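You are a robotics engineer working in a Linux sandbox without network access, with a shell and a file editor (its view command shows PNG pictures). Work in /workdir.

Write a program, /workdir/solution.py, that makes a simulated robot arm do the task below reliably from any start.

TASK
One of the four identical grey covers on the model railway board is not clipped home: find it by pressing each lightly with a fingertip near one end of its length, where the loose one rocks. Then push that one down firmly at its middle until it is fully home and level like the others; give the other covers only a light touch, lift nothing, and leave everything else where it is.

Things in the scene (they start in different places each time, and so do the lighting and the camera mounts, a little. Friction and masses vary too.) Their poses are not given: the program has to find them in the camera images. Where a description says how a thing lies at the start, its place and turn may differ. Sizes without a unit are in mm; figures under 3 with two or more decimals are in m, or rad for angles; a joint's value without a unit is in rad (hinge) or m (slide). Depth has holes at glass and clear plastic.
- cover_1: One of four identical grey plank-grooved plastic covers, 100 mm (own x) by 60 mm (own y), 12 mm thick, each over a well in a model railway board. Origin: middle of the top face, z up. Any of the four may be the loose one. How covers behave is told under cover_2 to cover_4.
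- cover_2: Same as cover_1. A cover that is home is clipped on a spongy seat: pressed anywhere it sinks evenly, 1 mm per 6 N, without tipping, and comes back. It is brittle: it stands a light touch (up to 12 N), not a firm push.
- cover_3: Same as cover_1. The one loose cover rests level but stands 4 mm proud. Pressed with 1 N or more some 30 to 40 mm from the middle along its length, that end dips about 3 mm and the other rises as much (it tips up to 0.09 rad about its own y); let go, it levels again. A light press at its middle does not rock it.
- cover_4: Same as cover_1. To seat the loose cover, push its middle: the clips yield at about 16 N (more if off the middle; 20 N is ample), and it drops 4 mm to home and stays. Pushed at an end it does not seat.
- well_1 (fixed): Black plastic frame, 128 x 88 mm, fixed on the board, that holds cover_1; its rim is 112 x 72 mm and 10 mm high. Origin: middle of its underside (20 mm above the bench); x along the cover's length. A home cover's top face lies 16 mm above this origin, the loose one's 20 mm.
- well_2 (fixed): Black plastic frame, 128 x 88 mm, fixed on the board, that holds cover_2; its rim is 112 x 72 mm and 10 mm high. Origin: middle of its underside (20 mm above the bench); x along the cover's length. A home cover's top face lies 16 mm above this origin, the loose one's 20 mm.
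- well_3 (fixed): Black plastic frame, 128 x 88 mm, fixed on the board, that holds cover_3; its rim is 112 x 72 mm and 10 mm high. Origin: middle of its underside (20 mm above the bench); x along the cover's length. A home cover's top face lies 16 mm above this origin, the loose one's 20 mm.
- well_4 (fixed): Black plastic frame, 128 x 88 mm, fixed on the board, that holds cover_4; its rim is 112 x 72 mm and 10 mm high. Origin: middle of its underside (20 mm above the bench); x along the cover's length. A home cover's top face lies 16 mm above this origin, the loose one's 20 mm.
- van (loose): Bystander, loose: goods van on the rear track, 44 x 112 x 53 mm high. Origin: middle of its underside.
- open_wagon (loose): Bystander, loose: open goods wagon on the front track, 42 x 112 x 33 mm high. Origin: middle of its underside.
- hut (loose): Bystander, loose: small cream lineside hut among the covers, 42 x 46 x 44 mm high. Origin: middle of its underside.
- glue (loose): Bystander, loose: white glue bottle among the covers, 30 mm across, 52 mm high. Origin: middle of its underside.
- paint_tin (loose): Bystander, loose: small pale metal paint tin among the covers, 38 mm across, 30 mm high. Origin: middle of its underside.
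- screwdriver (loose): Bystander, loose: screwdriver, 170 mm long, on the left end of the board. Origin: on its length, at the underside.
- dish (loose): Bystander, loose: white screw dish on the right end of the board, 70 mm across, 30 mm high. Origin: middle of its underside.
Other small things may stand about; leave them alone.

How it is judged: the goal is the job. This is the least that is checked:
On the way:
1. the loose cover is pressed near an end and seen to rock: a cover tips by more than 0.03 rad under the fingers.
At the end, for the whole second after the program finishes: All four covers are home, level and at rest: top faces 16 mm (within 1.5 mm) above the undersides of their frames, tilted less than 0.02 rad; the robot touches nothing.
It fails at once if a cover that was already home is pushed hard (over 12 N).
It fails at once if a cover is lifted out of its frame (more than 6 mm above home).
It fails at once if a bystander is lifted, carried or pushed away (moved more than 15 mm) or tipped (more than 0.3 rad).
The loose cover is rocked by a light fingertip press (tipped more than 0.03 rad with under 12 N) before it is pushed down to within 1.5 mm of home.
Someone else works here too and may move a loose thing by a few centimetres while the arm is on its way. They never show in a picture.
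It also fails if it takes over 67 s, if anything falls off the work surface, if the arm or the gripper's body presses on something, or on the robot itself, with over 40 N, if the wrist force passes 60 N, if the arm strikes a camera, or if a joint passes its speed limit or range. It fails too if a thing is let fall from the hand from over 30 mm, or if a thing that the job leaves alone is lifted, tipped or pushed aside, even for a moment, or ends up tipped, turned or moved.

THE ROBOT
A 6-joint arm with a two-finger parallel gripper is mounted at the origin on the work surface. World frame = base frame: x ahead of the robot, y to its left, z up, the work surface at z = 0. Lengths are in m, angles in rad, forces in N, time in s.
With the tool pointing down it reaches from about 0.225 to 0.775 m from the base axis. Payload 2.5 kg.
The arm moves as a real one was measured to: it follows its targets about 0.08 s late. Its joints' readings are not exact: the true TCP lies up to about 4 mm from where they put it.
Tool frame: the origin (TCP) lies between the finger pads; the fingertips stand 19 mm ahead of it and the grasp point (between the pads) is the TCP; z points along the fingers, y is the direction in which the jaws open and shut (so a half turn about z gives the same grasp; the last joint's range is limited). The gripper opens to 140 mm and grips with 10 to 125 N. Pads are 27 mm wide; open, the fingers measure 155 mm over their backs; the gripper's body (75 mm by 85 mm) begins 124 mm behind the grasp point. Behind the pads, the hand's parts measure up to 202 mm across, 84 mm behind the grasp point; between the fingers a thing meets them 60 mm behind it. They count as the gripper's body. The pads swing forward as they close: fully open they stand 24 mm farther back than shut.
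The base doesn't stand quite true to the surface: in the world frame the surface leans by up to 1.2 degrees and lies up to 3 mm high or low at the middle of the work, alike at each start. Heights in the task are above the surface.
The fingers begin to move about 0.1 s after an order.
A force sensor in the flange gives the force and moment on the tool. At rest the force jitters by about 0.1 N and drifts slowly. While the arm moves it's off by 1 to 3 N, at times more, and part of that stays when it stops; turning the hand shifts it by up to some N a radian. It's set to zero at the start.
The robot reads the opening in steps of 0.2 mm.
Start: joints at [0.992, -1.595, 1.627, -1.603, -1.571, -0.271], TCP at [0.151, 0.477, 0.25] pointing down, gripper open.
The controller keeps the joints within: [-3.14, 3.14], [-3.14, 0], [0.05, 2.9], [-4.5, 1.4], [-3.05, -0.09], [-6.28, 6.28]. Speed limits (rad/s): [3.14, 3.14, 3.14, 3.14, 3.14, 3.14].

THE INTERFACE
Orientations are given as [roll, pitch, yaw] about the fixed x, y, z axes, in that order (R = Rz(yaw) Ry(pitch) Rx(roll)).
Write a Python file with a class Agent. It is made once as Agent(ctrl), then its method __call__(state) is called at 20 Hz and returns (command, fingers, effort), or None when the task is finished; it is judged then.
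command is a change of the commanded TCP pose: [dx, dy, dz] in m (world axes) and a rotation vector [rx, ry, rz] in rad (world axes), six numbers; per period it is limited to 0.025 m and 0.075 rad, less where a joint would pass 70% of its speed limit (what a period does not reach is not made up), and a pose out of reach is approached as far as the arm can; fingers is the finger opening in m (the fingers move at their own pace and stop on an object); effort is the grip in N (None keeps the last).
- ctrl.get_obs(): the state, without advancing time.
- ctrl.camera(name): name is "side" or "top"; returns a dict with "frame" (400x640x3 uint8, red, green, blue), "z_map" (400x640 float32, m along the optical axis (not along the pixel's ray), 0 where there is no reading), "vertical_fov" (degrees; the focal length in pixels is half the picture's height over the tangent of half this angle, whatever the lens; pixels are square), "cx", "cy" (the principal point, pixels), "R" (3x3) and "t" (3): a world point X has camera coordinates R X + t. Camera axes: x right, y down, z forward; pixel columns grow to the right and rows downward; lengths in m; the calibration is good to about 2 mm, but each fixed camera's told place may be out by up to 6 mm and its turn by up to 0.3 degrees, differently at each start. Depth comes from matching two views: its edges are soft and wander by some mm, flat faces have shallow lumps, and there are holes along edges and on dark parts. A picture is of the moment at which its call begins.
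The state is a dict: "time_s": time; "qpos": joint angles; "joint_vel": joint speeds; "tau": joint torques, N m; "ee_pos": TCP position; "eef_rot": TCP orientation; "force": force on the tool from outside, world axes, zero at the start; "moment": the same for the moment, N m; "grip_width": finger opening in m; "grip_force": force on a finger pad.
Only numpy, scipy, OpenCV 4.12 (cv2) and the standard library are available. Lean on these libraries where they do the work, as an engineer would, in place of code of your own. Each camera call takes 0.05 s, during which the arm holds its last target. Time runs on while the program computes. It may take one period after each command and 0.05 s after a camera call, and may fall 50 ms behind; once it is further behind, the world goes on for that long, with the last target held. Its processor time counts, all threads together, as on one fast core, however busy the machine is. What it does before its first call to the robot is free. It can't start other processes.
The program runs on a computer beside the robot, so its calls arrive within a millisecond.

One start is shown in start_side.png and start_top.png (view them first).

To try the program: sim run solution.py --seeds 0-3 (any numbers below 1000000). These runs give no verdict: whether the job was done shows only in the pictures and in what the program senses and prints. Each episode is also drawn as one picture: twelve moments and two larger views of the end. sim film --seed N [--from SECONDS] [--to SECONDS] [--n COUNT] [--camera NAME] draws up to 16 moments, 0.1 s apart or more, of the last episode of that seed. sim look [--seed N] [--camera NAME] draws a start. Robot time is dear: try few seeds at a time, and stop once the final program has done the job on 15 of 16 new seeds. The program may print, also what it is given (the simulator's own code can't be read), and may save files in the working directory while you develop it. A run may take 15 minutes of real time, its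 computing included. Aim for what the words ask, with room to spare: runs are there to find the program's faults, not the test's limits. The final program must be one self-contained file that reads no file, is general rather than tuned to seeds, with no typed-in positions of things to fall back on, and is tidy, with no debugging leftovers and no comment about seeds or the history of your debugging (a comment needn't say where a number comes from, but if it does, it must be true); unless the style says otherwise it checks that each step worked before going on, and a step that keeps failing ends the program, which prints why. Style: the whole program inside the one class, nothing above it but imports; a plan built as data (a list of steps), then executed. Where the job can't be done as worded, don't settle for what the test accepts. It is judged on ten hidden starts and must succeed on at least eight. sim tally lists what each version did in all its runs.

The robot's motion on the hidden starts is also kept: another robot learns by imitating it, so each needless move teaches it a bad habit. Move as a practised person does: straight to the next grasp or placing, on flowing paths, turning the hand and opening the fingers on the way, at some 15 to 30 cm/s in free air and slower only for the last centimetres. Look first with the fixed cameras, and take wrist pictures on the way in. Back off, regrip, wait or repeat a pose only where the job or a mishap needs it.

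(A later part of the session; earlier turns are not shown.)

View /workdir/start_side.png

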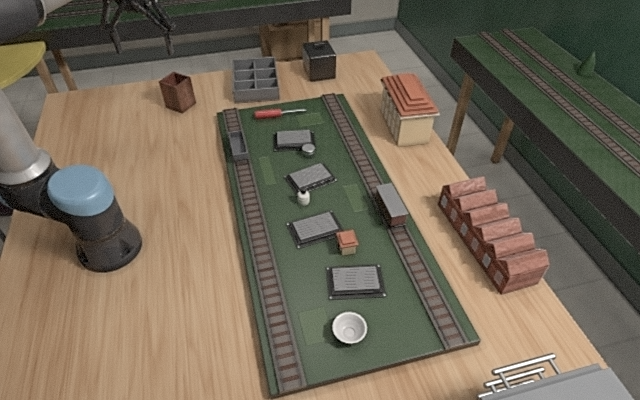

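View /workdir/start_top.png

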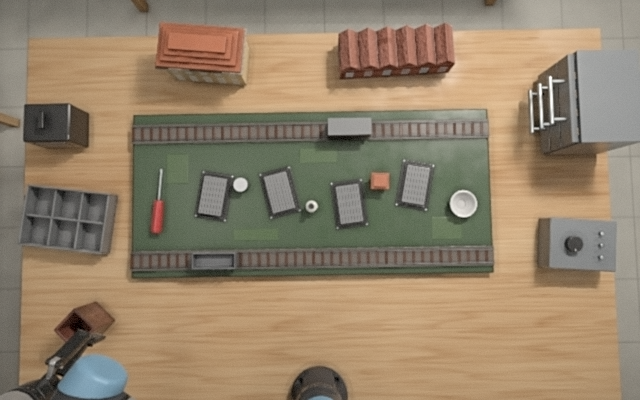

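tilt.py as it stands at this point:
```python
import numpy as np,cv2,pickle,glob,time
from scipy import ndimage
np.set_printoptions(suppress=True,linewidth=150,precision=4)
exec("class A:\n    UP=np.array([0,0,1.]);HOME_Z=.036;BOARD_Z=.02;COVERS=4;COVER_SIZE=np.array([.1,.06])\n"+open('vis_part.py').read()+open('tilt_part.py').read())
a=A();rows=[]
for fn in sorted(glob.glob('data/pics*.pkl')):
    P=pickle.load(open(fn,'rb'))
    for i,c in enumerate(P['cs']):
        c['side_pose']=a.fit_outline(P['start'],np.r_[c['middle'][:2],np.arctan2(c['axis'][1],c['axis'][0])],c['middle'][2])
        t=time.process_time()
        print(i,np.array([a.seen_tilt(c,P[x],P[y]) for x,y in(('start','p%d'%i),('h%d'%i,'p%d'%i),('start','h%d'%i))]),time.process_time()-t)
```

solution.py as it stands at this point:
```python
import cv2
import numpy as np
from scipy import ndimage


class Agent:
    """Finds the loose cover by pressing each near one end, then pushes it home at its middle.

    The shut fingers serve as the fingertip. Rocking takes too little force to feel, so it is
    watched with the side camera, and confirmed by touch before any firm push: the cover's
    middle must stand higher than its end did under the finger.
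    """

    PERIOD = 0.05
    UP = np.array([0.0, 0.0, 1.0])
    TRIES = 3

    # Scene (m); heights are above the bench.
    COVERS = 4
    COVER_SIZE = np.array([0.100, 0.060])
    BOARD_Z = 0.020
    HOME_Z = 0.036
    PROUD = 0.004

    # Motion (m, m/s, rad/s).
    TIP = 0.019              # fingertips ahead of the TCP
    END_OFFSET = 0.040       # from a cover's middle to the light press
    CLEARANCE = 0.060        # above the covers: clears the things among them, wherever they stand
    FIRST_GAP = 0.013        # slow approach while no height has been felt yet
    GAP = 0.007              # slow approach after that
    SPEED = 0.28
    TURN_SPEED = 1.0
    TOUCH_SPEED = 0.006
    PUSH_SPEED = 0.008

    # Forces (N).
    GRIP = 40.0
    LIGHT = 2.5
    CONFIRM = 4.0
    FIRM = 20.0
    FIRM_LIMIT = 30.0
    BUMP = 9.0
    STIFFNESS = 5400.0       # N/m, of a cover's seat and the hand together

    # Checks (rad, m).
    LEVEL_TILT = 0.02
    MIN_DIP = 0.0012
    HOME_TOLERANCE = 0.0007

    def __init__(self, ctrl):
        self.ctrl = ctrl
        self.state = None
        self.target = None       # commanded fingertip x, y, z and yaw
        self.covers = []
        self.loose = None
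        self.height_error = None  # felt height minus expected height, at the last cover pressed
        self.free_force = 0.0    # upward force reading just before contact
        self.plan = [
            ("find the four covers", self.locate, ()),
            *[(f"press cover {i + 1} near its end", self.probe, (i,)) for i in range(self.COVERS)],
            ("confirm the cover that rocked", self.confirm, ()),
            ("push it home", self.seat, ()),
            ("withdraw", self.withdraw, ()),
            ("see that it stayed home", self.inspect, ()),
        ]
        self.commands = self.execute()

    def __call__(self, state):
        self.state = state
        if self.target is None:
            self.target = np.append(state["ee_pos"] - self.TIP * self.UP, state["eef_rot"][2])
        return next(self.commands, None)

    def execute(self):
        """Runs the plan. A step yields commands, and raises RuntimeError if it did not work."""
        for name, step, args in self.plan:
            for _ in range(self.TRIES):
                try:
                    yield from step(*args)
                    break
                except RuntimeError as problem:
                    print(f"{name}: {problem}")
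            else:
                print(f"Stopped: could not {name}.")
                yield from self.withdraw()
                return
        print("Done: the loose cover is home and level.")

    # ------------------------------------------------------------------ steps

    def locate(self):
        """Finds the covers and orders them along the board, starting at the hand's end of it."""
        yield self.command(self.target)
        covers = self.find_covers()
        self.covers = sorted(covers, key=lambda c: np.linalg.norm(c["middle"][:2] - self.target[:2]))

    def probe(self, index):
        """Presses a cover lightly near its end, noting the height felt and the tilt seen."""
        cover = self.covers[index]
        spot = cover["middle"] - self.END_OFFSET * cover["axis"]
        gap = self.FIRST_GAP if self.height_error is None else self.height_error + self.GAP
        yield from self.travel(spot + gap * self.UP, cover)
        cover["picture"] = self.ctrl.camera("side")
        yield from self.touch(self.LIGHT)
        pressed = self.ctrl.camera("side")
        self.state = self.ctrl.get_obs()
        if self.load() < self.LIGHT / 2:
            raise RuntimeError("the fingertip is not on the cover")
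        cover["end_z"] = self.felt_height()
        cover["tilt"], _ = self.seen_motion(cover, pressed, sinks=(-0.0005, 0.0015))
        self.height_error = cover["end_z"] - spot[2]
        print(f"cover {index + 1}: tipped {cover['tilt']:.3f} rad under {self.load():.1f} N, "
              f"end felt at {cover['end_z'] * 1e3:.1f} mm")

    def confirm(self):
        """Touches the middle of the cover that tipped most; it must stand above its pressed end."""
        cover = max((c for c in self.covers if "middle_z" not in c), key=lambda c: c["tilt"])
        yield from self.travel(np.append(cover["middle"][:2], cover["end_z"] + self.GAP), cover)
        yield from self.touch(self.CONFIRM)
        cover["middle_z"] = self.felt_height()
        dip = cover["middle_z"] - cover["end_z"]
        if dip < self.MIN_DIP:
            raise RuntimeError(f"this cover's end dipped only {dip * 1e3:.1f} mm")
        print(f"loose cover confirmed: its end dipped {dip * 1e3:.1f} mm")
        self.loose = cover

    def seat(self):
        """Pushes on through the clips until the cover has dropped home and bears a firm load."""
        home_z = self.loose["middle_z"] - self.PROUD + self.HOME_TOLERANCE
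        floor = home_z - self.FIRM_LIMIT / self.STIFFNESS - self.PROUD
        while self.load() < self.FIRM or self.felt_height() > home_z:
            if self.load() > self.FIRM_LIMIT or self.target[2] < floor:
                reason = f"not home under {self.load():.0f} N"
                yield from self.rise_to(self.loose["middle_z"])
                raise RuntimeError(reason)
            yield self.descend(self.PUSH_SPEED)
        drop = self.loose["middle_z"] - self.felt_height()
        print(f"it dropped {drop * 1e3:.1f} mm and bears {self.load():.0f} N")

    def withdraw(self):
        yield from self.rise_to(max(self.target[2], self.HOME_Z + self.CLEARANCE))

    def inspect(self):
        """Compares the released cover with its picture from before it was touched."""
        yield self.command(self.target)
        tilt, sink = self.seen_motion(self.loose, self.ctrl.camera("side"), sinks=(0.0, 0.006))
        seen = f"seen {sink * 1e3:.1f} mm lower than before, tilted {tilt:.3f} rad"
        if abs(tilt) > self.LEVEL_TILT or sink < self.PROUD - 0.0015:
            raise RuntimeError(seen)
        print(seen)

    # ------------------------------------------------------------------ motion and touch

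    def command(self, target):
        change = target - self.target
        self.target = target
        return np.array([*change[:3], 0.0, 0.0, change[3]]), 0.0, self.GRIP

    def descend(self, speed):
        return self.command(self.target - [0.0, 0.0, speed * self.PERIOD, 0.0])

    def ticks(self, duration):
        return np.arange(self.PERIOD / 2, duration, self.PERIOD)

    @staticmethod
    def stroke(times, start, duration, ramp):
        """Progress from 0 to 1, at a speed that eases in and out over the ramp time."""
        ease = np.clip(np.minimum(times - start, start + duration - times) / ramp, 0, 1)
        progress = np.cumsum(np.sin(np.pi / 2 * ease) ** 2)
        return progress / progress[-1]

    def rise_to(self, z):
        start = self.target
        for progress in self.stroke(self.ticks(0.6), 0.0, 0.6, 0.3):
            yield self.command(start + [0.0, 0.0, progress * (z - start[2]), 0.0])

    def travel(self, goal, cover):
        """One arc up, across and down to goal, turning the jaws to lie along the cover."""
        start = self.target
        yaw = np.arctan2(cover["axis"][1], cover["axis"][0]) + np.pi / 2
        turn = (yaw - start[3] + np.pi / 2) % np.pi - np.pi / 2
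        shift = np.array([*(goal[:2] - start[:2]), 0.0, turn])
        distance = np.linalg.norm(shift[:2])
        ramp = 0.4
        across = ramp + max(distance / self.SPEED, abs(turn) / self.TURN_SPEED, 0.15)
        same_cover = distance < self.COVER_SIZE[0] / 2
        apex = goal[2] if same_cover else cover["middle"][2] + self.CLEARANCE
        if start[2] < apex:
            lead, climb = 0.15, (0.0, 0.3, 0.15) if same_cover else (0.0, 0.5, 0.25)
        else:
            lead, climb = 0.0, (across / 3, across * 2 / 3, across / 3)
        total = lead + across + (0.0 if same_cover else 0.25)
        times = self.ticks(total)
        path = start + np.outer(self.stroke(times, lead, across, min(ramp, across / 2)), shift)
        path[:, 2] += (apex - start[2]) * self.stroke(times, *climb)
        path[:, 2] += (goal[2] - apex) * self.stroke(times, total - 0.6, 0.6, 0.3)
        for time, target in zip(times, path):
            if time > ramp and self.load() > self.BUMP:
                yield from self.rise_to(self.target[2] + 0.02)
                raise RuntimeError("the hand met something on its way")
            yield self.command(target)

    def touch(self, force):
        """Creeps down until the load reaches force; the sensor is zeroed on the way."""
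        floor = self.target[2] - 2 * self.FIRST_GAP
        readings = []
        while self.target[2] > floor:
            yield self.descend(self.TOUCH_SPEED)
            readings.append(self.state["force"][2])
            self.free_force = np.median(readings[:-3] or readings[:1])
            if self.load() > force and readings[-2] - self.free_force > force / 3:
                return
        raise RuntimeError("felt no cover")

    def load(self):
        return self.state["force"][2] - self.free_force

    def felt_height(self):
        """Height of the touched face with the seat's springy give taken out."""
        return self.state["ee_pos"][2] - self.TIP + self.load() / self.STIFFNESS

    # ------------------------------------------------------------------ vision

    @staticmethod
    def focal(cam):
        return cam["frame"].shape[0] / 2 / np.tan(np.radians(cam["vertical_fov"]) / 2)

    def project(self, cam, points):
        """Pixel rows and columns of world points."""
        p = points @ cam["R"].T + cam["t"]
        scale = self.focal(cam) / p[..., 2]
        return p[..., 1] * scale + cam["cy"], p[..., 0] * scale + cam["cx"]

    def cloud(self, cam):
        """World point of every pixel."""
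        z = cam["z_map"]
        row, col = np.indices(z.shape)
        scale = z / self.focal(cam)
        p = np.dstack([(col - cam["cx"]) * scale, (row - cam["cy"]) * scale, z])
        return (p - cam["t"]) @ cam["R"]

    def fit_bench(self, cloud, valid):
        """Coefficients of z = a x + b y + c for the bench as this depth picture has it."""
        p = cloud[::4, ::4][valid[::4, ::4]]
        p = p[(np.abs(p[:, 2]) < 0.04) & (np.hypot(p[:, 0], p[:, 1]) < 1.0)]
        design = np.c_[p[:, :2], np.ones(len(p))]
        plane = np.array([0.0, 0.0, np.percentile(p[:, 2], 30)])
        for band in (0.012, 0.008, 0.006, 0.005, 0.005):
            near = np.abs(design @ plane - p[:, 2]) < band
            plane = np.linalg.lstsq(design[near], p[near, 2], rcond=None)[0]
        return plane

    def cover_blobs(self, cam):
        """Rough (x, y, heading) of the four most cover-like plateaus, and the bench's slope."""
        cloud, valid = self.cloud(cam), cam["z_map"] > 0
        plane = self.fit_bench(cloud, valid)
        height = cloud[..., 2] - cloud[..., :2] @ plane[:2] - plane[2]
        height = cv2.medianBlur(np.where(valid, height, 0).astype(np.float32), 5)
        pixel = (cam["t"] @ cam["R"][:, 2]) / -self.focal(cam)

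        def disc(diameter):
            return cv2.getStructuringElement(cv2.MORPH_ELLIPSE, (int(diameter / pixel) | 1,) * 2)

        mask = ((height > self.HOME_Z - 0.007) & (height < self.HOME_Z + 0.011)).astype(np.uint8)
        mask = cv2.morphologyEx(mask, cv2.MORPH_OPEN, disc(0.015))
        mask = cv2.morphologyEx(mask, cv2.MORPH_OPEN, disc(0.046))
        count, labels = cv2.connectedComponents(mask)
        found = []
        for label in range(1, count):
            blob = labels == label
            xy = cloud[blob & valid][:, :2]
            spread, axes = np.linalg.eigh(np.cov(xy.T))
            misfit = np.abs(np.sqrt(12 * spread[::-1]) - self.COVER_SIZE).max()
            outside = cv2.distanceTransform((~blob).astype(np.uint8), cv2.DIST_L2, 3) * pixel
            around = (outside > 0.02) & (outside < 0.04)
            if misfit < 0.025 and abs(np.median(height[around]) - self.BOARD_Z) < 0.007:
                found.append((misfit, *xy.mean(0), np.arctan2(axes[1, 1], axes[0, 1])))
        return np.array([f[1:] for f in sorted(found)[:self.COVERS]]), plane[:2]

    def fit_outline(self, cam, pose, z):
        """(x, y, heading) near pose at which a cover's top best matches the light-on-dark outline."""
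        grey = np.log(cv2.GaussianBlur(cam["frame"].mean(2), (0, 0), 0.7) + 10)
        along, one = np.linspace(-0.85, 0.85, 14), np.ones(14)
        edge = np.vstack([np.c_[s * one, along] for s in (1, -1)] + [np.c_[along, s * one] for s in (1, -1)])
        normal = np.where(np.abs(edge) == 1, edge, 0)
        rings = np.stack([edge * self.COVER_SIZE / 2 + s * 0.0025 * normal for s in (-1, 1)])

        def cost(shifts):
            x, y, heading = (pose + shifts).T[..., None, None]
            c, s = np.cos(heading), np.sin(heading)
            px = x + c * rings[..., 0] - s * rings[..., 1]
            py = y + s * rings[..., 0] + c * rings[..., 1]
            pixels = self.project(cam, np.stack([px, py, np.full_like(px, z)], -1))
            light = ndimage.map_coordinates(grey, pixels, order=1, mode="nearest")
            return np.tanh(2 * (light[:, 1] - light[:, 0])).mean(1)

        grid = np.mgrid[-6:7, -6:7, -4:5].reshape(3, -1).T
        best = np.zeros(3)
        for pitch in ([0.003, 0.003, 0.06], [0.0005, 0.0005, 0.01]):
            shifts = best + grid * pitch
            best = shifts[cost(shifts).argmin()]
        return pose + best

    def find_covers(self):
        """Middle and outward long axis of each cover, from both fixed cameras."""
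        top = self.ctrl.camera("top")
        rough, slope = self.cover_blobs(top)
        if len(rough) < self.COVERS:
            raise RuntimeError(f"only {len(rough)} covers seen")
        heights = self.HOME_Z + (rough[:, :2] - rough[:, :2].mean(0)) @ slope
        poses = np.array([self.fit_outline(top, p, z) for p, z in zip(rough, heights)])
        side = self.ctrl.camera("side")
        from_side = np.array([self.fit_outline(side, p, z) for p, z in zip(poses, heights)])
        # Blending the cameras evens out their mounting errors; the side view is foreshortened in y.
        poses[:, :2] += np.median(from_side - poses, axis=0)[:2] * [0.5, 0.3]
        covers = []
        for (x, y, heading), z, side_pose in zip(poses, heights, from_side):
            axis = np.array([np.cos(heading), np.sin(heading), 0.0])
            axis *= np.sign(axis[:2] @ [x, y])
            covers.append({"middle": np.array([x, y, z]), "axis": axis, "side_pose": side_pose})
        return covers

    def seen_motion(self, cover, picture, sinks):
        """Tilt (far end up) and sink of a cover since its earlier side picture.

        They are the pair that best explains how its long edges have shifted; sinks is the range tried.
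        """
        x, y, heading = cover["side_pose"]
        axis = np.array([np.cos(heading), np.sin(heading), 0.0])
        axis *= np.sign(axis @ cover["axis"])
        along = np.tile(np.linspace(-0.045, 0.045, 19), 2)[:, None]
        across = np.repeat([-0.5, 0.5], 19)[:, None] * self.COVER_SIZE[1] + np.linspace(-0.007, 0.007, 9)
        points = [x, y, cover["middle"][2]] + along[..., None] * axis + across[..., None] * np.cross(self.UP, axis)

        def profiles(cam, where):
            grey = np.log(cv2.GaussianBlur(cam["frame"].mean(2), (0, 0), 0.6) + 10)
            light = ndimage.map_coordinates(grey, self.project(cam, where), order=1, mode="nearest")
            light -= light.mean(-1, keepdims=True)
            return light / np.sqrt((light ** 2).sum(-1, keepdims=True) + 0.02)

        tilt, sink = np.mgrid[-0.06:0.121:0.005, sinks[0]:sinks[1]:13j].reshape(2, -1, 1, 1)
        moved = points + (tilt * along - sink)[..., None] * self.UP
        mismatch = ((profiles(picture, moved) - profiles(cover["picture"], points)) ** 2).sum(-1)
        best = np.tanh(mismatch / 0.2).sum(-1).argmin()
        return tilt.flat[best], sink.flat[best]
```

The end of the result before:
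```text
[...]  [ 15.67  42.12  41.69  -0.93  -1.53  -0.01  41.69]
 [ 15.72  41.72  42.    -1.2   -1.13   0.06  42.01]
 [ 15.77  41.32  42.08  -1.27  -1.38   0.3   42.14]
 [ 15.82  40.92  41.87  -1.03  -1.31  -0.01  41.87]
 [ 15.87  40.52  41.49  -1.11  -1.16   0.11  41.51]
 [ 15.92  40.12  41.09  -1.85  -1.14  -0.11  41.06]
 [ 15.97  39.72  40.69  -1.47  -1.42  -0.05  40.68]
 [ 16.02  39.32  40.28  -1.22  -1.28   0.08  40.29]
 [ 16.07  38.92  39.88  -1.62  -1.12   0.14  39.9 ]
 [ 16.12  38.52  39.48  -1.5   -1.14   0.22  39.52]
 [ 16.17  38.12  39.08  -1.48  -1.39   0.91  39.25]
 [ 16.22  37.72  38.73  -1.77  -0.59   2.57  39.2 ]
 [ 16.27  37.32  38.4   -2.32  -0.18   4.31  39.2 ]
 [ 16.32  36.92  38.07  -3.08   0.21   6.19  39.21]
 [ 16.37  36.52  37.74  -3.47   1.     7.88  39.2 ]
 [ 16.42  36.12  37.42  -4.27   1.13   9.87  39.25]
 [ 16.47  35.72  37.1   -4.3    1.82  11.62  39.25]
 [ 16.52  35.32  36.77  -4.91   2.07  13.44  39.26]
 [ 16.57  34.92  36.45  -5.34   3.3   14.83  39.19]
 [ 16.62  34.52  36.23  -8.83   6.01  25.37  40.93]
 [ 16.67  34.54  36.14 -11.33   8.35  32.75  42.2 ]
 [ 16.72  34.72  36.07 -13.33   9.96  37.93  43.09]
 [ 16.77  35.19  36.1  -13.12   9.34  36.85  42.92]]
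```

```bash
cd /workdir; cat solution.py > dbg.py; cat >> dbg.py <<'P'

import pickle
Base=Agent
class Agent(Base):
    log=[]
    def __init__(self,ctrl):
        Base.__init__(self,ctrl)
        self.plan=self.plan[:6]+[('x',self.exp,())]
    def look(self,tag):
        p=self.ctrl.camera('side');self.pics[tag]=p
        print(tag,'seen',np.round(self.seen_motion(self.loose,p,(0,.009)),4))
    def feel(self,c,s,tag):
        yield from self.travel(np.append((c['middle']+s*c['axis'])[:2],self.loose['end_z']+.007),c)
        yield from self.touch(3)
        for i in range(4): yield self.command(self.target)
        print(tag,s,'felt %.2f F %.1f'%(self.felt_height()*1e3,self.load()))
    def exp(self):
        self.pics={};c=self.loose;print('mid',c['middle_z'])
        while self.load()<19: yield self.descend(.005)
        for i in range(30):
            yield self.command(self.target)
            if i%5==0: print('hold %.2f %.1f'%(self.state['ee_pos'][2]*1e3-19,self.load()))
        self.look('pushed')
        yield from self.withdraw()
        self.look('released')
        for s in(0,-.04,.04):
            yield from self.feel(c,s,'loose');self.look('f%g'%s)
        o=self.covers[2]
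        for s in(.04,0): yield from self.feel(o,s,'home')
        yield from self.withdraw()
        pickle.dump((self.pics,c),open('data/after%d.pkl'%int(self.covers[0]['middle'][0]*1e4),'wb'))
    def __call__(self,st):
        r=Base.__call__(self,st)
        self.log.append(('',st['time_s'],*(self.target+[0,0,.019,0]),*st['ee_pos'],*st['force'],*st['moment'],st['grip_width']))
        if r is None:
            k=int(self.covers[0]['middle'][0]*1e4);print('log',k);pickle.dump(self.log,open('data/log%d.pkl'%k,'wb'))
        return r
P
sim run dbg.py --seeds 2,5 || sim run dbg.py --seeds 2
```

```text
seed 2: ran (37.48 s, 0.23 s of it while the program computed)
  peaks (forces smoothed over 0.04 s; joint_speed as a share of its limit): {'wrist_N': 25.93, 'joint_speed': 0.25}
  printed:
    cover 1: tipped 0.060 rad under 3.9 N, end felt at 39.4 mm
    cover 2: tipped 0.015 rad under 4.2 N, end felt at 37.3 mm
    cover 3: tipped -0.010 rad under 4.5 N, end felt at 37.3 mm
    cover 4: tipped 0.000 rad under 3.8 N, end felt at 37.3 mm
    loose cover confirmed: its end dipped 1.7 mm
    mid 0.041123555724029065
    hold 35.35 24.5
    hold 35.37 23.9
    hold 35.36 24.0
    hold 35.37 24.0
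    hold 35.37 23.9
    hold 35.36 24.1
    pushed seen [-0.03    0.0045]
    released seen [0.01   0.0022]
    loose 0 felt 38.92 F 5.8
    f0 seen [-0.02   0.003]
    loose -0.04 felt 38.03 F 4.6
    f-0.04 seen [0.025 0.003]
    loose 0.04 felt 37.02 F 4.0
    f0.04 seen [-0.025  0.003]
    home 0.04 felt 36.94 F 4.1
    home 0 felt 37.25 F 5.5
    Done: the loose cover is home and level.
    log 6141
seed 5: ran (32.77 s, 0.22 s of it while the program computed)
  peaks (forces smoothed over 0.04 s; joint_speed as a share of its limit): {'wrist_N': 27.24, 'joint_speed': 0.32}
  printed:
    cover 1: tipped -0.010 rad under 4.2 N, end felt at 38.3 mm
    cover 2: tipped -0.015 rad under 4.6 N, end felt at 37.9 mm
    cover 3: tipped 0.000 rad under 3.2 N, end felt at 37.8 mm
    cover 4: tipped 0.090 rad under 4.4 N, end felt at 39.1 mm
    loose cover confirmed: its end dipped 3.0 mm
    mid 0.04211738442454808
    hold 36.25 25.4
    hold 36.25 25.1
    hold 36.26 24.7
    hold 36.26 24.7
    hold 36.26 24.8
    hold 36.25 24.8
    pushed seen [0.     0.0037]
    released seen [0.     0.0022]
    loose 0 felt 39.28 F 5.6
    f0 seen [0.005 0.003]
    loose -0.04 felt 38.16 F 4.6
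    f-0.04 seen [0.02  0.003]
    loose 0.04 felt 37.82 F 5.5
    f0.04 seen [-0.02   0.003]
    home 0.04 felt 37.49 F 4.2
    home 0 felt 37.92 F 5.1
    Done: the loose cover is home and level.
    log 4593
seed 2 drawn, picture: /workdir/pics/film_16_2.png
seed 5 drawn, picture: /workdir/pics/film_16_5.png
2 run
```

```bash
cd /workdir; python3 - <<'E'
s=open('dbg.py').read()
i=s.index('    def exp(self):');j=s.index('    def __call__(self,st):\n        r=Base')
s=s[:i]+'''    def push(self,lim,v,tag,relief=0):
        f0=self.state['force'].copy();tr=[]
        while self.load()<lim:
            d=np.zeros(4);d[:2]=relief*(self.state['force']-f0)[:2];d[2]=-v*.05
            yield self.command(self.target+d);tr.append((self.state['ee_pos'][2]*1e3-19,self.load()))
        for i in range(8):
            yield self.command(self.target);tr.append((self.state['ee_pos'][2]*1e3-19,self.load()))
        print(tag,' '.join('%.2f:%.1f'%t for t in tr[:-4]),self.state['force'].round(1))
        yield from self.unload(tag)
    def unload(self,tag):
        while self.load()>8: yield self.descend(-.008)
        for i in range(5): yield self.command(self.target)
        print(tag,'-> felt %.2f F %.1f'%(self.felt_height()*1e3,self.load()))
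    def exp(self):
        self.pics={};c=self.loose;print('mid',c['middle_z'])
        yield from self.push(19,.005,'plain')
        yield from self.push(19,.004,'relief',2e-5)
        yield from self.push(38,.004,'hard',2e-5)
        z=self.target[2]
        for v in(.003,.008):
            yield from self.rise_to(c['middle_z']+.008)
            for i in range(4): yield self.command(self.target)
            tr=[]
            while self.target[2]>.0345:
                t=self.target.copy();t[2]=max(t[2]-v,.0344);yield self.command(t);tr.append((self.state['ee_pos'][2]*1e3-19,self.load()))
            for i in range(6):
                yield self.command(self.target);tr.append((self.state['ee_pos'][2]*1e3-19,self.load()))
            print('fast',' '.join('%.2f:%.1f'%t for t in tr))
            yield from self.unload('fast')
        for s in(-.01,.01):
            yield from self.rise_to(c['middle_z']+.002)
            yield from self.feel(c,s,'loose')
            yield from self.push(22,.005,'off%g'%s)
        yield from self.feel(c,0,'loose')
        yield from self.feel(self.covers[2],0,'home')
        yield from self.push(8,.002,'home')
        yield from self.withdraw()
'''+s[j:]
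open('dbg.py','w').write(s)
E
sim run dbg.py --seeds 5
```

```text
seed 5: ran (41.97 s, 0.22 s of it while the program computed)
  peaks (forces smoothed over 0.04 s; joint_speed as a share of its limit): {'wrist_N': 42.63, 'joint_speed': 0.32}
  printed:
    cover 1: tipped -0.010 rad under 4.2 N, end felt at 38.3 mm
    cover 2: tipped -0.015 rad under 4.6 N, end felt at 37.9 mm
    cover 3: tipped 0.000 rad under 3.2 N, end felt at 37.8 mm
    cover 4: tipped 0.090 rad under 4.4 N, end felt at 39.1 mm
    loose cover confirmed: its end dipped 3.0 mm
    mid 0.04211738442454808
    plain 41.02:5.7 40.81:7.0 40.61:7.9 40.41:9.4 40.20:10.1 40.00:11.4 39.80:12.4 39.60:13.6 39.39:15.0 39.19:15.8 38.97:16.3 38.73:16.2 38.48:16.2 38.23:16.6 37.98:16.1 37.73:15.8 37.47:16.1 37.22:16.1 36.97:15.9 36.72:15.9 36.47:15.7 36.29:21.7 36.25:25.4 36.25:25.4 36.25:25.2 36.25:24.6 [-9.9  6.1 24.9]
    plain -> felt 39.23 F 5.3
    relief 38.22:5.4 38.11:6.0 37.95:6.5 37.78:7.6 37.61:8.7 37.46:9.6 37.31:11.0 37.15:11.6 37.00:12.5 36.85:13.3 36.70:14.3 36.55:15.1 36.41:15.7 36.30:19.7 36.26:22.2 36.27:22.0 36.27:21.6 36.28:21.6 [-7.2  3.4 21.4]
    relief -> felt 39.15 F 4.2
    hard 38.35:4.2 38.24:4.9 38.08:5.7 37.92:6.9 37.76:8.0 37.59:8.9 37.44:9.3 37.29:10.2 37.14:11.2 36.99:12.2 36.84:12.7 36.68:13.7 36.54:14.7 36.39:14.9 36.27:18.7 36.22:22.1 36.18:25.1 36.13:27.9 36.09:30.6 36.05:32.8 36.01:35.4 35.97:37.7 35.93:39.9 35.90:41.4 35.90:41.4 35.91:41.3 35.91:41.0 [-7.6  4.2 40.8]
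    hard -> felt 39.14 F 5.2
    fast 49.86:1.7 48.10:0.8 45.35:1.3 42.34:0.7 39.30:0.4 36.78:12.4 35.98:43.3 36.02:40.8 36.04:39.4 36.05:38.6 36.06:38.2 36.06:38.0
    fast -> felt 39.17 F 4.8
    fast 49.36:2.9 44.77:1.6 38.31:1.6 35.92:43.9 36.00:41.3 36.04:38.2 36.06:37.1 36.06:36.8
    fast -> felt 39.12 F 4.4
    loose -0.01 felt 39.03 F 5.7
    off-0.01 37.95:5.6 37.81:6.4 37.61:7.5 37.41:8.7 37.20:9.9 37.00:10.8 36.79:12.1 36.59:12.7 36.38:14.1 36.18:15.0 36.08:22.3 36.04:25.6 36.05:25.9 36.05:25.7 36.05:25.4 [-9.2  6.6 25.6]
    off-0.01 -> felt 39.06 F 5.6
    loose 0.01 felt 39.01 F 5.6
    off0.01 37.94:5.8 37.81:6.4 37.61:7.4 37.41:8.6 37.21:9.8 37.00:10.7 36.80:11.6 36.60:13.0 36.40:14.2 36.20:15.2 36.05:20.3 35.98:24.6 35.93:27.9 35.94:28.0 35.94:27.8 35.94:27.6 [-10.1   6.   27.6]
    off0.01 -> felt 39.01 F 4.7
    loose 0 felt 39.31 F 5.8
    home 0 felt 37.84 F 4.6
    home 36.99:4.6 36.93:4.9 36.85:5.2 36.77:6.2 36.68:6.6 36.60:6.9 36.51:7.3 36.43:8.1 36.40:10.4 36.39:10.2 36.39:10.4 36.39:10.5 [-4.6  0.5 10.6]
    home -> felt 37.88 F 4.7
    Done: the loose cover is home and level.
    log 4593
seed 5 drawn, picture: /workdir/pics/film_17_5.png
1 run
```

```bash
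cd /workdir; python3 - <<'E'
import pickle,glob,numpy as np,cv2
from solution import Agent
np.set_printoptions(suppress=True,linewidth=150,precision=2)
a=Agent(None);rows=[]
for k in(6141,4593):
    P,c=pickle.load(open('data/after%d.pkl'%k,'rb'));r=[]
    for cam in [c['picture']]+[P[x] for x in('pushed','released','f-0.04')]:
        v,u=a.project(cam,c['middle']);v=int(v);u=int(u)
        r.append(cv2.resize(cam['frame'][v-22:v+18,u-29:u+29,::-1],None,fx=8,fy=8,interpolation=cv2.INTER_CUBIC))
    rows.append(np.hstack(r))
cv2.imwrite('a.png',np.vstack(rows))
for k in(5674,5577):
    L=pickle.load(open('data/log%d.pkl'%k,'rb'));A=np.array([l[1:] for l in L])
    i=np.argmax(A[:,10]>12);A=A[i-6:i+45]
    print(' '.join('%.2f:%.1f(%.2f)'%(r[7]*1e3-19,r[10],r[7]*1e3-19+r[10]/5.4) for r in A))
s=open('dbg.py').read()
i=s.index('    def exp(self):');j=s.index('    def __call__(self,st):\n        r=Base')
s=s[:i]+'''    def exp(self):
        self.pics={};c=self.loose;print('mid',c['middle_z'])
        yield from self.push(19,.005,'plain')
        for s in(-.005,-.01,-.015,.005):
            yield from self.rise_to(c['middle_z']+.002)
            yield from self.feel(c,s,'loose')
            yield from self.push(22,.005,'off%g'%s)
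        yield from self.feel(c,-.008,'loose')
        yield from self.feel(self.covers[1],-.008,'home')
        yield from self.push(7.5,.002,'home')
        yield from self.withdraw()
'''+s[j:]
open('dbg.py','w').write(s)
E
sim run dbg.py --seeds 2
```

View /workdir/a.png

```text
40.62:4.4(41.43) 40.36:6.0(41.48) 40.07:7.8(41.51) 39.77:9.5(41.52) 39.49:10.7(41.48) 39.20:11.9(41.41) 38.92:13.6(41.44) 38.63:15.3(41.47) 38.32:15.3(41.14) 37.94:15.6(40.83) 37.54:15.4(40.39) 37.15:15.5(40.01) 36.75:15.1(39.55) 36.35:15.3(39.18) 35.94:20.2(39.69) 35.84:24.9(40.44) 35.76:29.6(41.25) 35.68:34.0(41.97) 35.63:37.0(42.47) 35.65:35.7(42.26) 35.74:31.6(41.59) 35.87:24.0(40.32) 36.11:14.6(38.82) 36.72:11.2(38.79) 37.67:5.9(38.75) 38.66:1.1(38.87) 39.62:-0.5(39.53) 40.52:-0.7(40.40) 41.16:-0.8(41.02) 41.50:-0.7(41.37) 41.59:-0.5(41.50) 41.38:-1.1(41.18) 40.99:-0.7(40.87) 40.58:-0.3(40.52) 40.17:-0.5(40.07) 39.77:-0.7(39.64) 39.37:-0.9(39.20) 38.97:-0.4(38.89) 38.61:1.1(38.81) 38.30:2.9(38.83) 38.01:5.0(38.93) 37.72:6.3(38.89) 37.43:7.7(38.87) 37.14:9.5(38.90) 36.86:10.8(38.85) 36.57:12.2(38.83) 36.28:13.6(38.81) 35.99:17.1(39.16) 35.88:22.5(40.05) 35.79:27.3(40.84) 35.71:31.8(41.60)
40.86:4.0(41.59) 40.63:5.2(41.59) 40.39:7.1(41.69) 40.09:8.4(41.65) 39.78:10.3(41.69) 39.47:11.7(41.63) 39.15:13.3(41.61) 38.84:14.8(41.58) 38.53:16.0(41.48) 38.16:15.9(41.11) 37.76:15.9(40.71) 37.37:15.9(40.31) 36.97:15.8(39.90) 36.56:16.0(39.53) 36.16:15.9(39.11) 35.82:23.5(40.18) 35.72:29.5(41.19) 35.62:36.0(42.30) 35.57:40.5(43.07) 35.59:39.1(42.84) 35.66:34.0(41.96) 35.81:24.9(40.41) 36.06:14.8(38.81) 36.70:11.0(38.74) 37.64:6.4(38.82) 38.65:0.9(38.82) 39.62:0.2(39.65) 40.49:0.1(40.51) 41.10:-0.0(41.10) 41.41:0.0(41.42) 41.50:0.0(41.50) 41.28:0.1(41.30) 40.90:-0.4(40.82) 40.49:0.0(40.50) 40.09:-0.2(40.06) 39.68:0.5(39.77) 39.29:0.1(39.31) 38.89:0.7(39.01) 38.52:1.9(38.87) 38.19:3.4(38.82) 37.87:4.7(38.74) 37.56:6.6(38.77) 37.24:8.7(38.85) 36.93:10.4(38.86) 36.62:11.9(38.83) 36.30:13.6(38.83) 35.99:15.1(38.79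) 35.80:24.4(40.31) 35.70:30.3(41.32) 35.64:35.0(42.12) 35.66:33.4(41.86)
seed 2: ran (47.98 s, 0.23 s of it while the program computed)
  peaks (forces smoothed over 0.04 s; joint_speed as a share of its limit): {'wrist_N': 27.71, 'joint_speed': 0.25}
  printed:
    cover 1: tipped 0.060 rad under 3.9 N, end felt at 39.4 mm
    cover 2: tipped 0.015 rad under 4.2 N, end felt at 37.3 mm
    cover 3: tipped -0.010 rad under 4.5 N, end felt at 37.3 mm
    cover 4: tipped 0.000 rad under 3.8 N, end felt at 37.3 mm
    loose cover confirmed: its end dipped 1.7 mm
    mid 0.041123555724029065
    plain 40.05:5.6 39.85:6.6 39.68:7.7 39.50:8.5 39.32:9.4 39.14:10.4 38.97:11.2 38.79:12.2 38.61:13.2 38.43:14.4 38.25:15.2 38.07:16.1 37.90:16.8 37.68:17.0 37.44:17.2 37.20:17.3 36.96:17.6 36.72:17.4 36.47:17.6 36.23:17.3 35.98:17.2 35.73:17.4 35.49:19.0 35.39:22.6 35.35:24.5 35.36:24.2 35.37:24.0 35.37:23.9 [-10.   -2.3  23.8]
    plain -> felt 38.83 F 6.4
    loose -0.005 felt 39.00 F 4.9
    off-0.005 38.08:5.1 37.95:5.5 37.77:6.4 37.58:7.4 37.41:8.8 37.23:9.7 37.05:10.5 36.87:12.0 36.70:12.4 36.52:13.6 36.34:14.3 36.16:15.1 35.99:16.1 35.77:16.0 35.64:20.4 35.58:23.1 35.54:24.9 35.55:24.5 35.57:24.5 35.56:24.2 [-10.6  -2.9  24.3]
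    off-0.005 -> felt 38.75 F 5.5
    loose -0.01 felt 38.72 F 5.1
    off-0.01 37.76:5.4 37.63:6.1 37.45:6.8 37.27:7.8 37.09:8.9 36.90:9.3 36.73:10.7 36.55:11.5 36.37:12.4 36.19:13.2 36.02:14.1 35.84:15.5 35.69:18.7 35.64:21.3 35.58:23.9 35.56:25.8 35.56:25.6 35.56:25.5 35.56:25.6 [-11.1  -3.1  25.2]
    off-0.01 -> felt 38.68 F 5.4
    loose -0.015 felt 38.63 F 4.6
    off-0.015 37.74:4.9 37.63:5.3 37.45:6.1 37.26:6.9 37.08:8.3 36.90:9.2 36.72:9.8 36.54:10.8 36.36:11.9 36.18:12.7 35.99:13.8 35.82:15.0 35.64:15.5 35.55:19.7 35.49:22.2 35.47:24.2 35.46:24.1 35.47:23.9 35.48:23.8 [-10.3  -2.9  23.6]
    off-0.015 -> felt 38.50 F 6.0
    loose 0.005 felt 38.39 F 4.8
    off0.005 37.47:5.0 37.35:5.6 37.16:6.5 36.98:7.7 36.81:8.8 36.63:9.8 36.45:10.4 36.28:10.9 36.10:12.2 35.92:13.2 35.74:14.4 35.56:15.2 35.39:17.0 35.30:20.1 35.24:22.5 35.21:24.1 35.21:23.8 35.22:23.9 35.22:23.7 [-9.6 -2.7 23.5]
    off0.005 -> felt 38.38 F 5.3
    loose -0.008 felt 38.68 F 4.9
    home -0.008 felt 37.40 F 4.9
    home 36.47:4.7 36.42:4.7 36.35:5.5 36.27:6.0 36.19:6.2 36.12:6.6 36.05:6.9 35.96:7.4 35.88:7.7 35.84:9.2 35.83:9.0 35.84:9.1 35.84:9.1 [-4.   0.1  9.3]
    home -> felt 37.31 F 6.5
    Done: the loose cover is home and level.
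    log 6141
seed 2 drawn, picture: /workdir/pics/film_18_2.png
1 run
```

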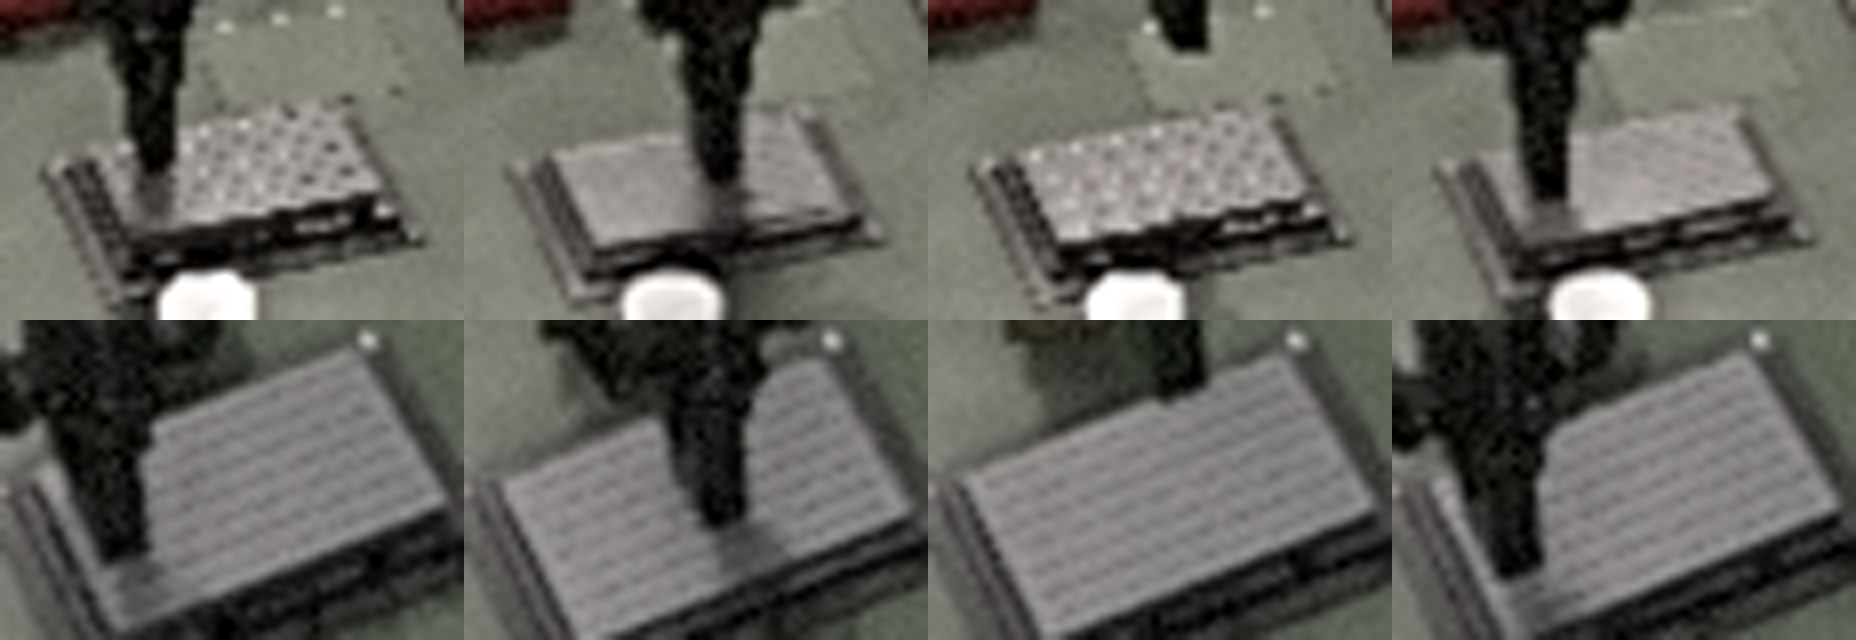

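```bash
cd /workdir; python3 - <<'E'
s=open('dbg.py').read()
i=s.index('    def exp(self):');j=s.index('    def __call__(self,st):\n        r=Base')
s=s[:i]+'''    def precise(self,tag):
        yield from self.rise_to(self.loose['middle_z']+.0015)
        for i in range(6): yield self.command(self.target)
        f=[]
        for i in range(8):
            yield self.command(self.target);f.append(self.state['force'][2])
        self.free_force=np.mean(f)
        while self.load()<3: yield self.descend(.006)
        h=[]
        for i in range(12):
            yield self.command(self.target);h.append(self.felt_height())
        print(tag,'%.2f'%(np.mean(h[4:])*1e3),'F %.1f'%self.load())
    def exp(self):
        self.pics={};c=self.loose
        yield from self.precise('before')
        for lim,n in((19,0),(19,240),(34,0),(34,160)):
            while self.load()<lim: yield self.descend(.005)
            for i in range(n+2): yield self.command(self.target)
            print('z %.2f F %.1f'%(self.state['ee_pos'][2]*1e3-19,self.load()))
            yield from self.precise('after %d %d'%(lim,n))
        yield from self.withdraw()
'''+s[j:]
open('dbg.py','w').write(s)
E
sim run dbg.py --seeds 4
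```

```text
seed 4: ran (55.55 s, 0.2 s of it while the program computed)
  peaks (forces smoothed over 0.04 s; joint_speed as a share of its limit): {'wrist_N': 42.61, 'joint_speed': 0.26}
  printed:
    cover 1: tipped 0.000 rad under 3.5 N, end felt at 37.6 mm
    cover 2: tipped 0.080 rad under 3.7 N, end felt at 38.4 mm
    cover 3: tipped -0.010 rad under 4.5 N, end felt at 37.2 mm
    cover 4: tipped 0.000 rad under 4.2 N, end felt at 37.6 mm
    loose cover confirmed: its end dipped 3.1 mm
    before 41.65 F 4.6
    z 35.81 F 24.2
    after 19 0 38.92 F 4.3
    z 35.84 F 22.9
    after 19 240 38.80 F 4.9
    z 35.58 F 39.0
    after 34 0 38.85 F 5.2
    z 35.59 F 39.2
    after 34 160 38.85 F 5.1
    Done: the loose cover is home and level.
    log 5577
seed 4 drawn, picture: /workdir/pics/film_19_4.png
1 run
```

```bash
cd /workdir; python3 - <<'E'
s=open('solution.py').read()
def rep(a,b):
    global s
    assert s.count(a)==1,a
    s=s.replace(a,b)
def between(a,b,new):
    global s
    i=s.index(a);j=s.index(b,i) if b else len(s);s=s[:i]+new+s[j:]
rep('''    middle must stand higher than its end did under the finger.
''','''    middle must stand higher than its end did under the finger. The same pictures show where
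    the fingertip really lands, which corrects the aim.
''')
rep('''    END_OFFSET =''','''    TIP_SIZE = np.array([0.015, 0.027])  # the shut fingertips, along and across a cover
    END_OFFSET =''')
rep("    PUSH_SPEED = 0.008\n","    EASE_SPEED = 0.012\n")
rep("    FIRM = 20.0\n    FIRM_LIMIT = 30.0\n","    SPRINGY = (4.0, 12.0)    # loads that neither move the clips nor bottom the loose cover\n    FIRM = 21.0\n    FIRM_LIMIT = 32.0\n")
rep("    LEVEL_TILT = 0.02\n","    TIPPED = 0.03\n")
rep("    HOME_TOLERANCE = 0.0007\n","    BOTTOMED = 0.005         # least fingertip travel that takes the loose cover to its stop\n    HOME_TOLERANCE = 0.0015\n")
rep("        self.free_force = 0.0 ","        self.misses = []         # where the fingertip was seen minus where it was sent\n        self.free_force = 0.0 ")
rep('("see that it stayed home"','("see that it lies level"')
rep('print("Done: the loose cover is home and level.")','print("Done: the loose cover is seated.")')
between('    def probe(','    # ------------------------------------------------------------------ motion','''    def probe(self, index):
        """Presses a cover lightly near its end, noting the height felt and the tilt seen."""
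        cover = self.covers[index]
        spot = self.aim(cover, -self.END_OFFSET)
        gap = self.FIRST_GAP if self.height_error is None else self.height_error + self.GAP
        yield from self.travel(spot + gap * self.UP, cover)
        cover["picture"] = self.ctrl.camera("side")
        yield from self.touch(self.LIGHT)
        pressed = self.ctrl.camera("side")
        self.state = self.ctrl.get_obs()
        if self.load() < self.LIGHT / 2:
            raise RuntimeError("the fingertip is not on the cover")
        cover["end_z"] = self.felt_height()
        cover["tilt"] = self.seen_tilt(cover, pressed, sinks=(-0.0005, 0.0015))
        self.height_error = cover["end_z"] - spot[2]
        self.misses.append(cover["middle"] + self.seen_fingertip(cover, pressed) - spot)
        print(f"cover {index + 1}: tipped {cover['tilt']:.3f} rad under {self.load():.1f} N, "
              f"end felt at {cover['end_z'] * 1e3:.1f} mm")

    def confirm(self):
        """Touches the middle of the cover that tipped most; it must stand above its pressed end."""
        cover = max((c for c in self.covers if "middle_z" not in c), key=lambda c: c["tilt"])
        yield from self.travel(np.append(self.aim(cover, 0.0)[:2], cover["end_z"] + self.GAP), cover)
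        yield from self.touch(self.CONFIRM)
        cover["middle_z"] = self.felt_height()
        dip = cover["middle_z"] - cover["end_z"]
        if dip < self.MIN_DIP:
            raise RuntimeError(f"this cover's end dipped only {dip * 1e3:.1f} mm")
        print(f"loose cover confirmed: its end dipped {dip * 1e3:.1f} mm")
        self.loose = cover

    def seat(self):
        """Pushes on through the clips to the stop, then eases off and feels how far it has dropped."""
        stop_z = self.loose["middle_z"] - self.BOTTOMED
        light, heavy = self.SPRINGY
        before, after = [self.felt_height()], []
        while self.load() < (self.FIRM if self.tip_height() < stop_z else self.FIRM_LIMIT):
            if self.tip_height() < stop_z - self.PROUD:
                yield from self.rise_to(self.loose["middle_z"])
                raise RuntimeError("felt no stop")
            if light < self.load() < heavy:
                before.append(self.felt_height())
            yield self.creep(-self.TOUCH_SPEED)
        while self.load() > light and self.target[2] < self.loose["middle_z"]:
            yield self.creep(self.EASE_SPEED)
            if self.load() < heavy:
                after.append(self.felt_height())
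        drop = self.loose.setdefault("proud_z", np.median(before)) - np.median(after or before)
        if drop < self.PROUD - self.HOME_TOLERANCE:
            raise RuntimeError(f"it dropped only {drop * 1e3:.2f} mm")
        print(f"it dropped {drop * 1e3:.2f} mm of the {self.PROUD * 1e3:.0f} mm it stood proud")

    def withdraw(self):
        yield from self.rise_to(max(self.target[2], self.HOME_Z + self.CLEARANCE))

    def inspect(self):
        """Compares the released cover with its picture from before it was touched."""
        yield self.command(self.target)
        tilt = self.seen_tilt(self.loose, self.ctrl.camera("side"), sinks=(0.0, 0.006))
        if abs(tilt) > self.TIPPED:
            raise RuntimeError(f"it looks tipped by {tilt:.3f} rad")
        print(f"released, it is tilted {tilt:.3f} rad")

''')
between('    def descend(','    def ticks','''    def aim(self, cover, along):
        """Where to send the fingertip to land this far along a cover from its middle."""
        miss = np.median(self.misses, axis=0) if self.misses else np.zeros(3)
        return cover["middle"] + along * cover["axis"] - miss

    def creep(self, rate):
        return self.command(self.target + [0.0, 0.0, rate * self.PERIOD, 0.0])

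''')
rep("self.descend(self.TOUCH_SPEED)","self.creep(-self.TOUCH_SPEED)")
rep('''    def felt_height(self):''','''    def tip_height(self):
        return self.state["ee_pos"][2] - self.TIP

    def felt_height(self):''')
rep('return self.state["ee_pos"][2] - self.TIP + self.load()','return self.tip_height() + self.load()')
rep('''            covers.append({"middle": np.array([x, y, z]), "axis": axis, "side_pose": side_pose})''','''            covers.append({"middle": np.array([x, y, z]), "axis": axis, "across": np.cross(self.UP, axis),
                           "side_middle": np.append(side_pose[:2], z)})''')
between('    def seen_motion(',None,'''    @staticmethod
    def on_cover(cover, along, across):
        """World points on a cover's top face, placed as the side camera has it."""
        return cover["side_middle"] + along[..., None] * cover["axis"] + across[..., None] * cover["across"]

    def seen_tilt(self, cover, picture, sinks):
        """Tilt (far end up) that best explains how the long edges have shifted since the cover's
        earlier side picture, given the range of depths by which it may also have sunk."""
        along = np.tile(np.linspace(-0.045, 0.045, 19), 2)[:, None]
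        across = np.repeat([-0.5, 0.5], 19)[:, None] * self.COVER_SIZE[1] + np.linspace(-0.007, 0.007, 9)
        points = self.on_cover(cover, along, across)

        def profiles(cam, where):
            light = self.brightness(cam, where)
            light -= light.mean(-1, keepdims=True)
            return light / np.sqrt((light ** 2).sum(-1, keepdims=True) + 0.02)

        tilt, sink = np.mgrid[-0.06:0.121:0.005, sinks[0]:sinks[1]:13j].reshape(2, -1, 1, 1)
        moved = points + (tilt * along - sink)[..., None] * self.UP
        mismatch = ((profiles(picture, moved) - profiles(cover["picture"], points)) ** 2).sum(-1)
        return tilt.flat[np.tanh(mismatch / 0.2).sum(-1).argmin()]

    def seen_fingertip(self, cover, picture):
        """Offset from a cover's middle of the black fingertip pressing its near end."""
        reach, half = 16, 40     # cells of 1 mm: the search range, and half the silhouette's picture
        cells = np.arange(-reach - half, reach + half + 1) * 0.001
        along, across = np.meshgrid(cells - self.END_OFFSET, cells)
        face = (np.abs(along) < self.COVER_SIZE[0] / 2 - 0.001) & (np.abs(across) < self.COVER_SIZE[1] / 2 - 0.001)
        light = np.exp(self.brightness(picture, self.on_cover(cover, along, across)))
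        black, grey = np.percentile(light[face], [5, 70])
        darkness = face * np.clip((black + grey - 2 * light) / (grey - black), -1, 1)

        # On the cover's face, the finger hides its own footprint swept away from the camera.
        ray = cover["side_middle"] - self.END_OFFSET * cover["axis"] + picture["t"] @ picture["R"]
        sweep = np.array([ray @ cover["axis"], ray @ cover["across"]])
        corners = np.array([[1, 1], [1, -1], [-1, -1], [-1, 1]]) * self.TIP_SIZE / 2
        corners = np.vstack([corners, corners + 0.1 * sweep / np.linalg.norm(sweep)])
        silhouette = np.zeros((2 * half + 1,) * 2, np.float32)
        cv2.fillConvexPoly(silhouette, cv2.convexHull(np.round(corners * 1000 + half).astype(np.int32)), 1.0)
        match = cv2.matchTemplate(darkness.astype(np.float32), silhouette, cv2.TM_CCORR)
        shift = (np.array(cv2.minMaxLoc(match)[3]) - reach) * 0.001
        return (shift[0] - self.END_OFFSET) * cover["axis"] + shift[1] * cover["across"]
''')
rep('''    def cloud(self''','''    def brightness(self, cam, points):
        """Log brightness of the picture at world points."""
        grey = np.log(cv2.GaussianBlur(cam["frame"].mean(2), (0, 0), 0.6) + 10)
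        return ndimage.map_coordinates(grey, self.project(cam, points), order=1, mode="nearest")

    def cloud(self''')
rep('''        grey = np.log(cv2.GaussianBlur(cam["frame"].mean(2), (0, 0), 0.7) + 10)\n''','')
rep('''            pixels = self.project(cam, np.stack([px, py, np.full_like(px, z)], -1))
            light = ndimage.map_coordinates(grey, pixels, order=1, mode="nearest")
''','''            light = self.brightness(cam, np.stack([px, py, np.full_like(px, z)], -1))
''')
open('solution.py','w').write(s)
E
cat > t2.py <<'E'
import pickle,glob,numpy as np,time
from solution import Agent
np.set_printoptions(suppress=True,precision=3)
a=Agent(None)
for fn in sorted(glob.glob('data/pics*.pkl')):
    P=pickle.load(open(fn,'rb'))
    for i,c in enumerate(P['cs']):
        sp=a.fit_outline(P['start'],np.r_[c['middle'][:2],np.arctan2(c['axis'][1],c['axis'][0])],c['middle'][2])
        c['side_middle']=np.r_[sp[:2],c['middle'][2]];c['across']=np.cross(a.UP,c['axis']);c['picture']=P['h%d'%i]
        t=time.process_time()
        print(fn,i,(a.seen_fingertip(c,P['p%d'%i])+.038*c['axis'])*1e3,'%.3f'%a.seen_tilt(c,P['p%d'%i],(-.0005,.0015)),time.process_time()-t)
for fn in glob.glob('data/after*'):
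    P,c=pickle.load(open(fn,'rb'));c['side_middle']=np.r_[c['side_pose'][:2],c['middle'][2]];c['across']=np.cross(a.UP,c['axis'])
    a.END_OFFSET=.04;print(fn,(a.seen_fingertip(c,P['f-0.04'])+.04*c['axis'])*1e3)
    a.END_OFFSET=0;print(' mid',(a.seen_fingertip(c,P['f0']))*1e3)
E
OMP_NUM_THREADS=1 python3 t2.py
```

```text
data/pics4417.pkl 0 [1.031 8.941 0.   ] 0.000 0.03239869000000001
data/pics4417.pkl 1 [3.87  6.085 0.   ] 0.000 0.02946651
data/pics4417.pkl 2 [3.042 2.957 0.   ] 0.070 0.029181049999999986
data/pics4417.pkl 3 [1.15 3.96 0.  ] 0.000 0.029429620000000045
data/pics5914.pkl 0 [5.64  5.762 0.   ] 0.010 0.029571079999999972
data/pics5914.pkl 1 [5.398 5.645 0.   ] 0.005 0.02906396
data/pics5914.pkl 2 [6.083 0.004 0.   ] 0.095 0.029105689999999962
data/pics5914.pkl 3 [5.071 1.814 0.   ] 0.005 0.029658399999999974
data/after6141.pkl [6.679 4.516 0.   ]
 mid [6.905 1.525 0.   ]
data/after4593.pkl [1.808 1.315 0.   ]
 mid [1.808 1.315 0.   ]
```

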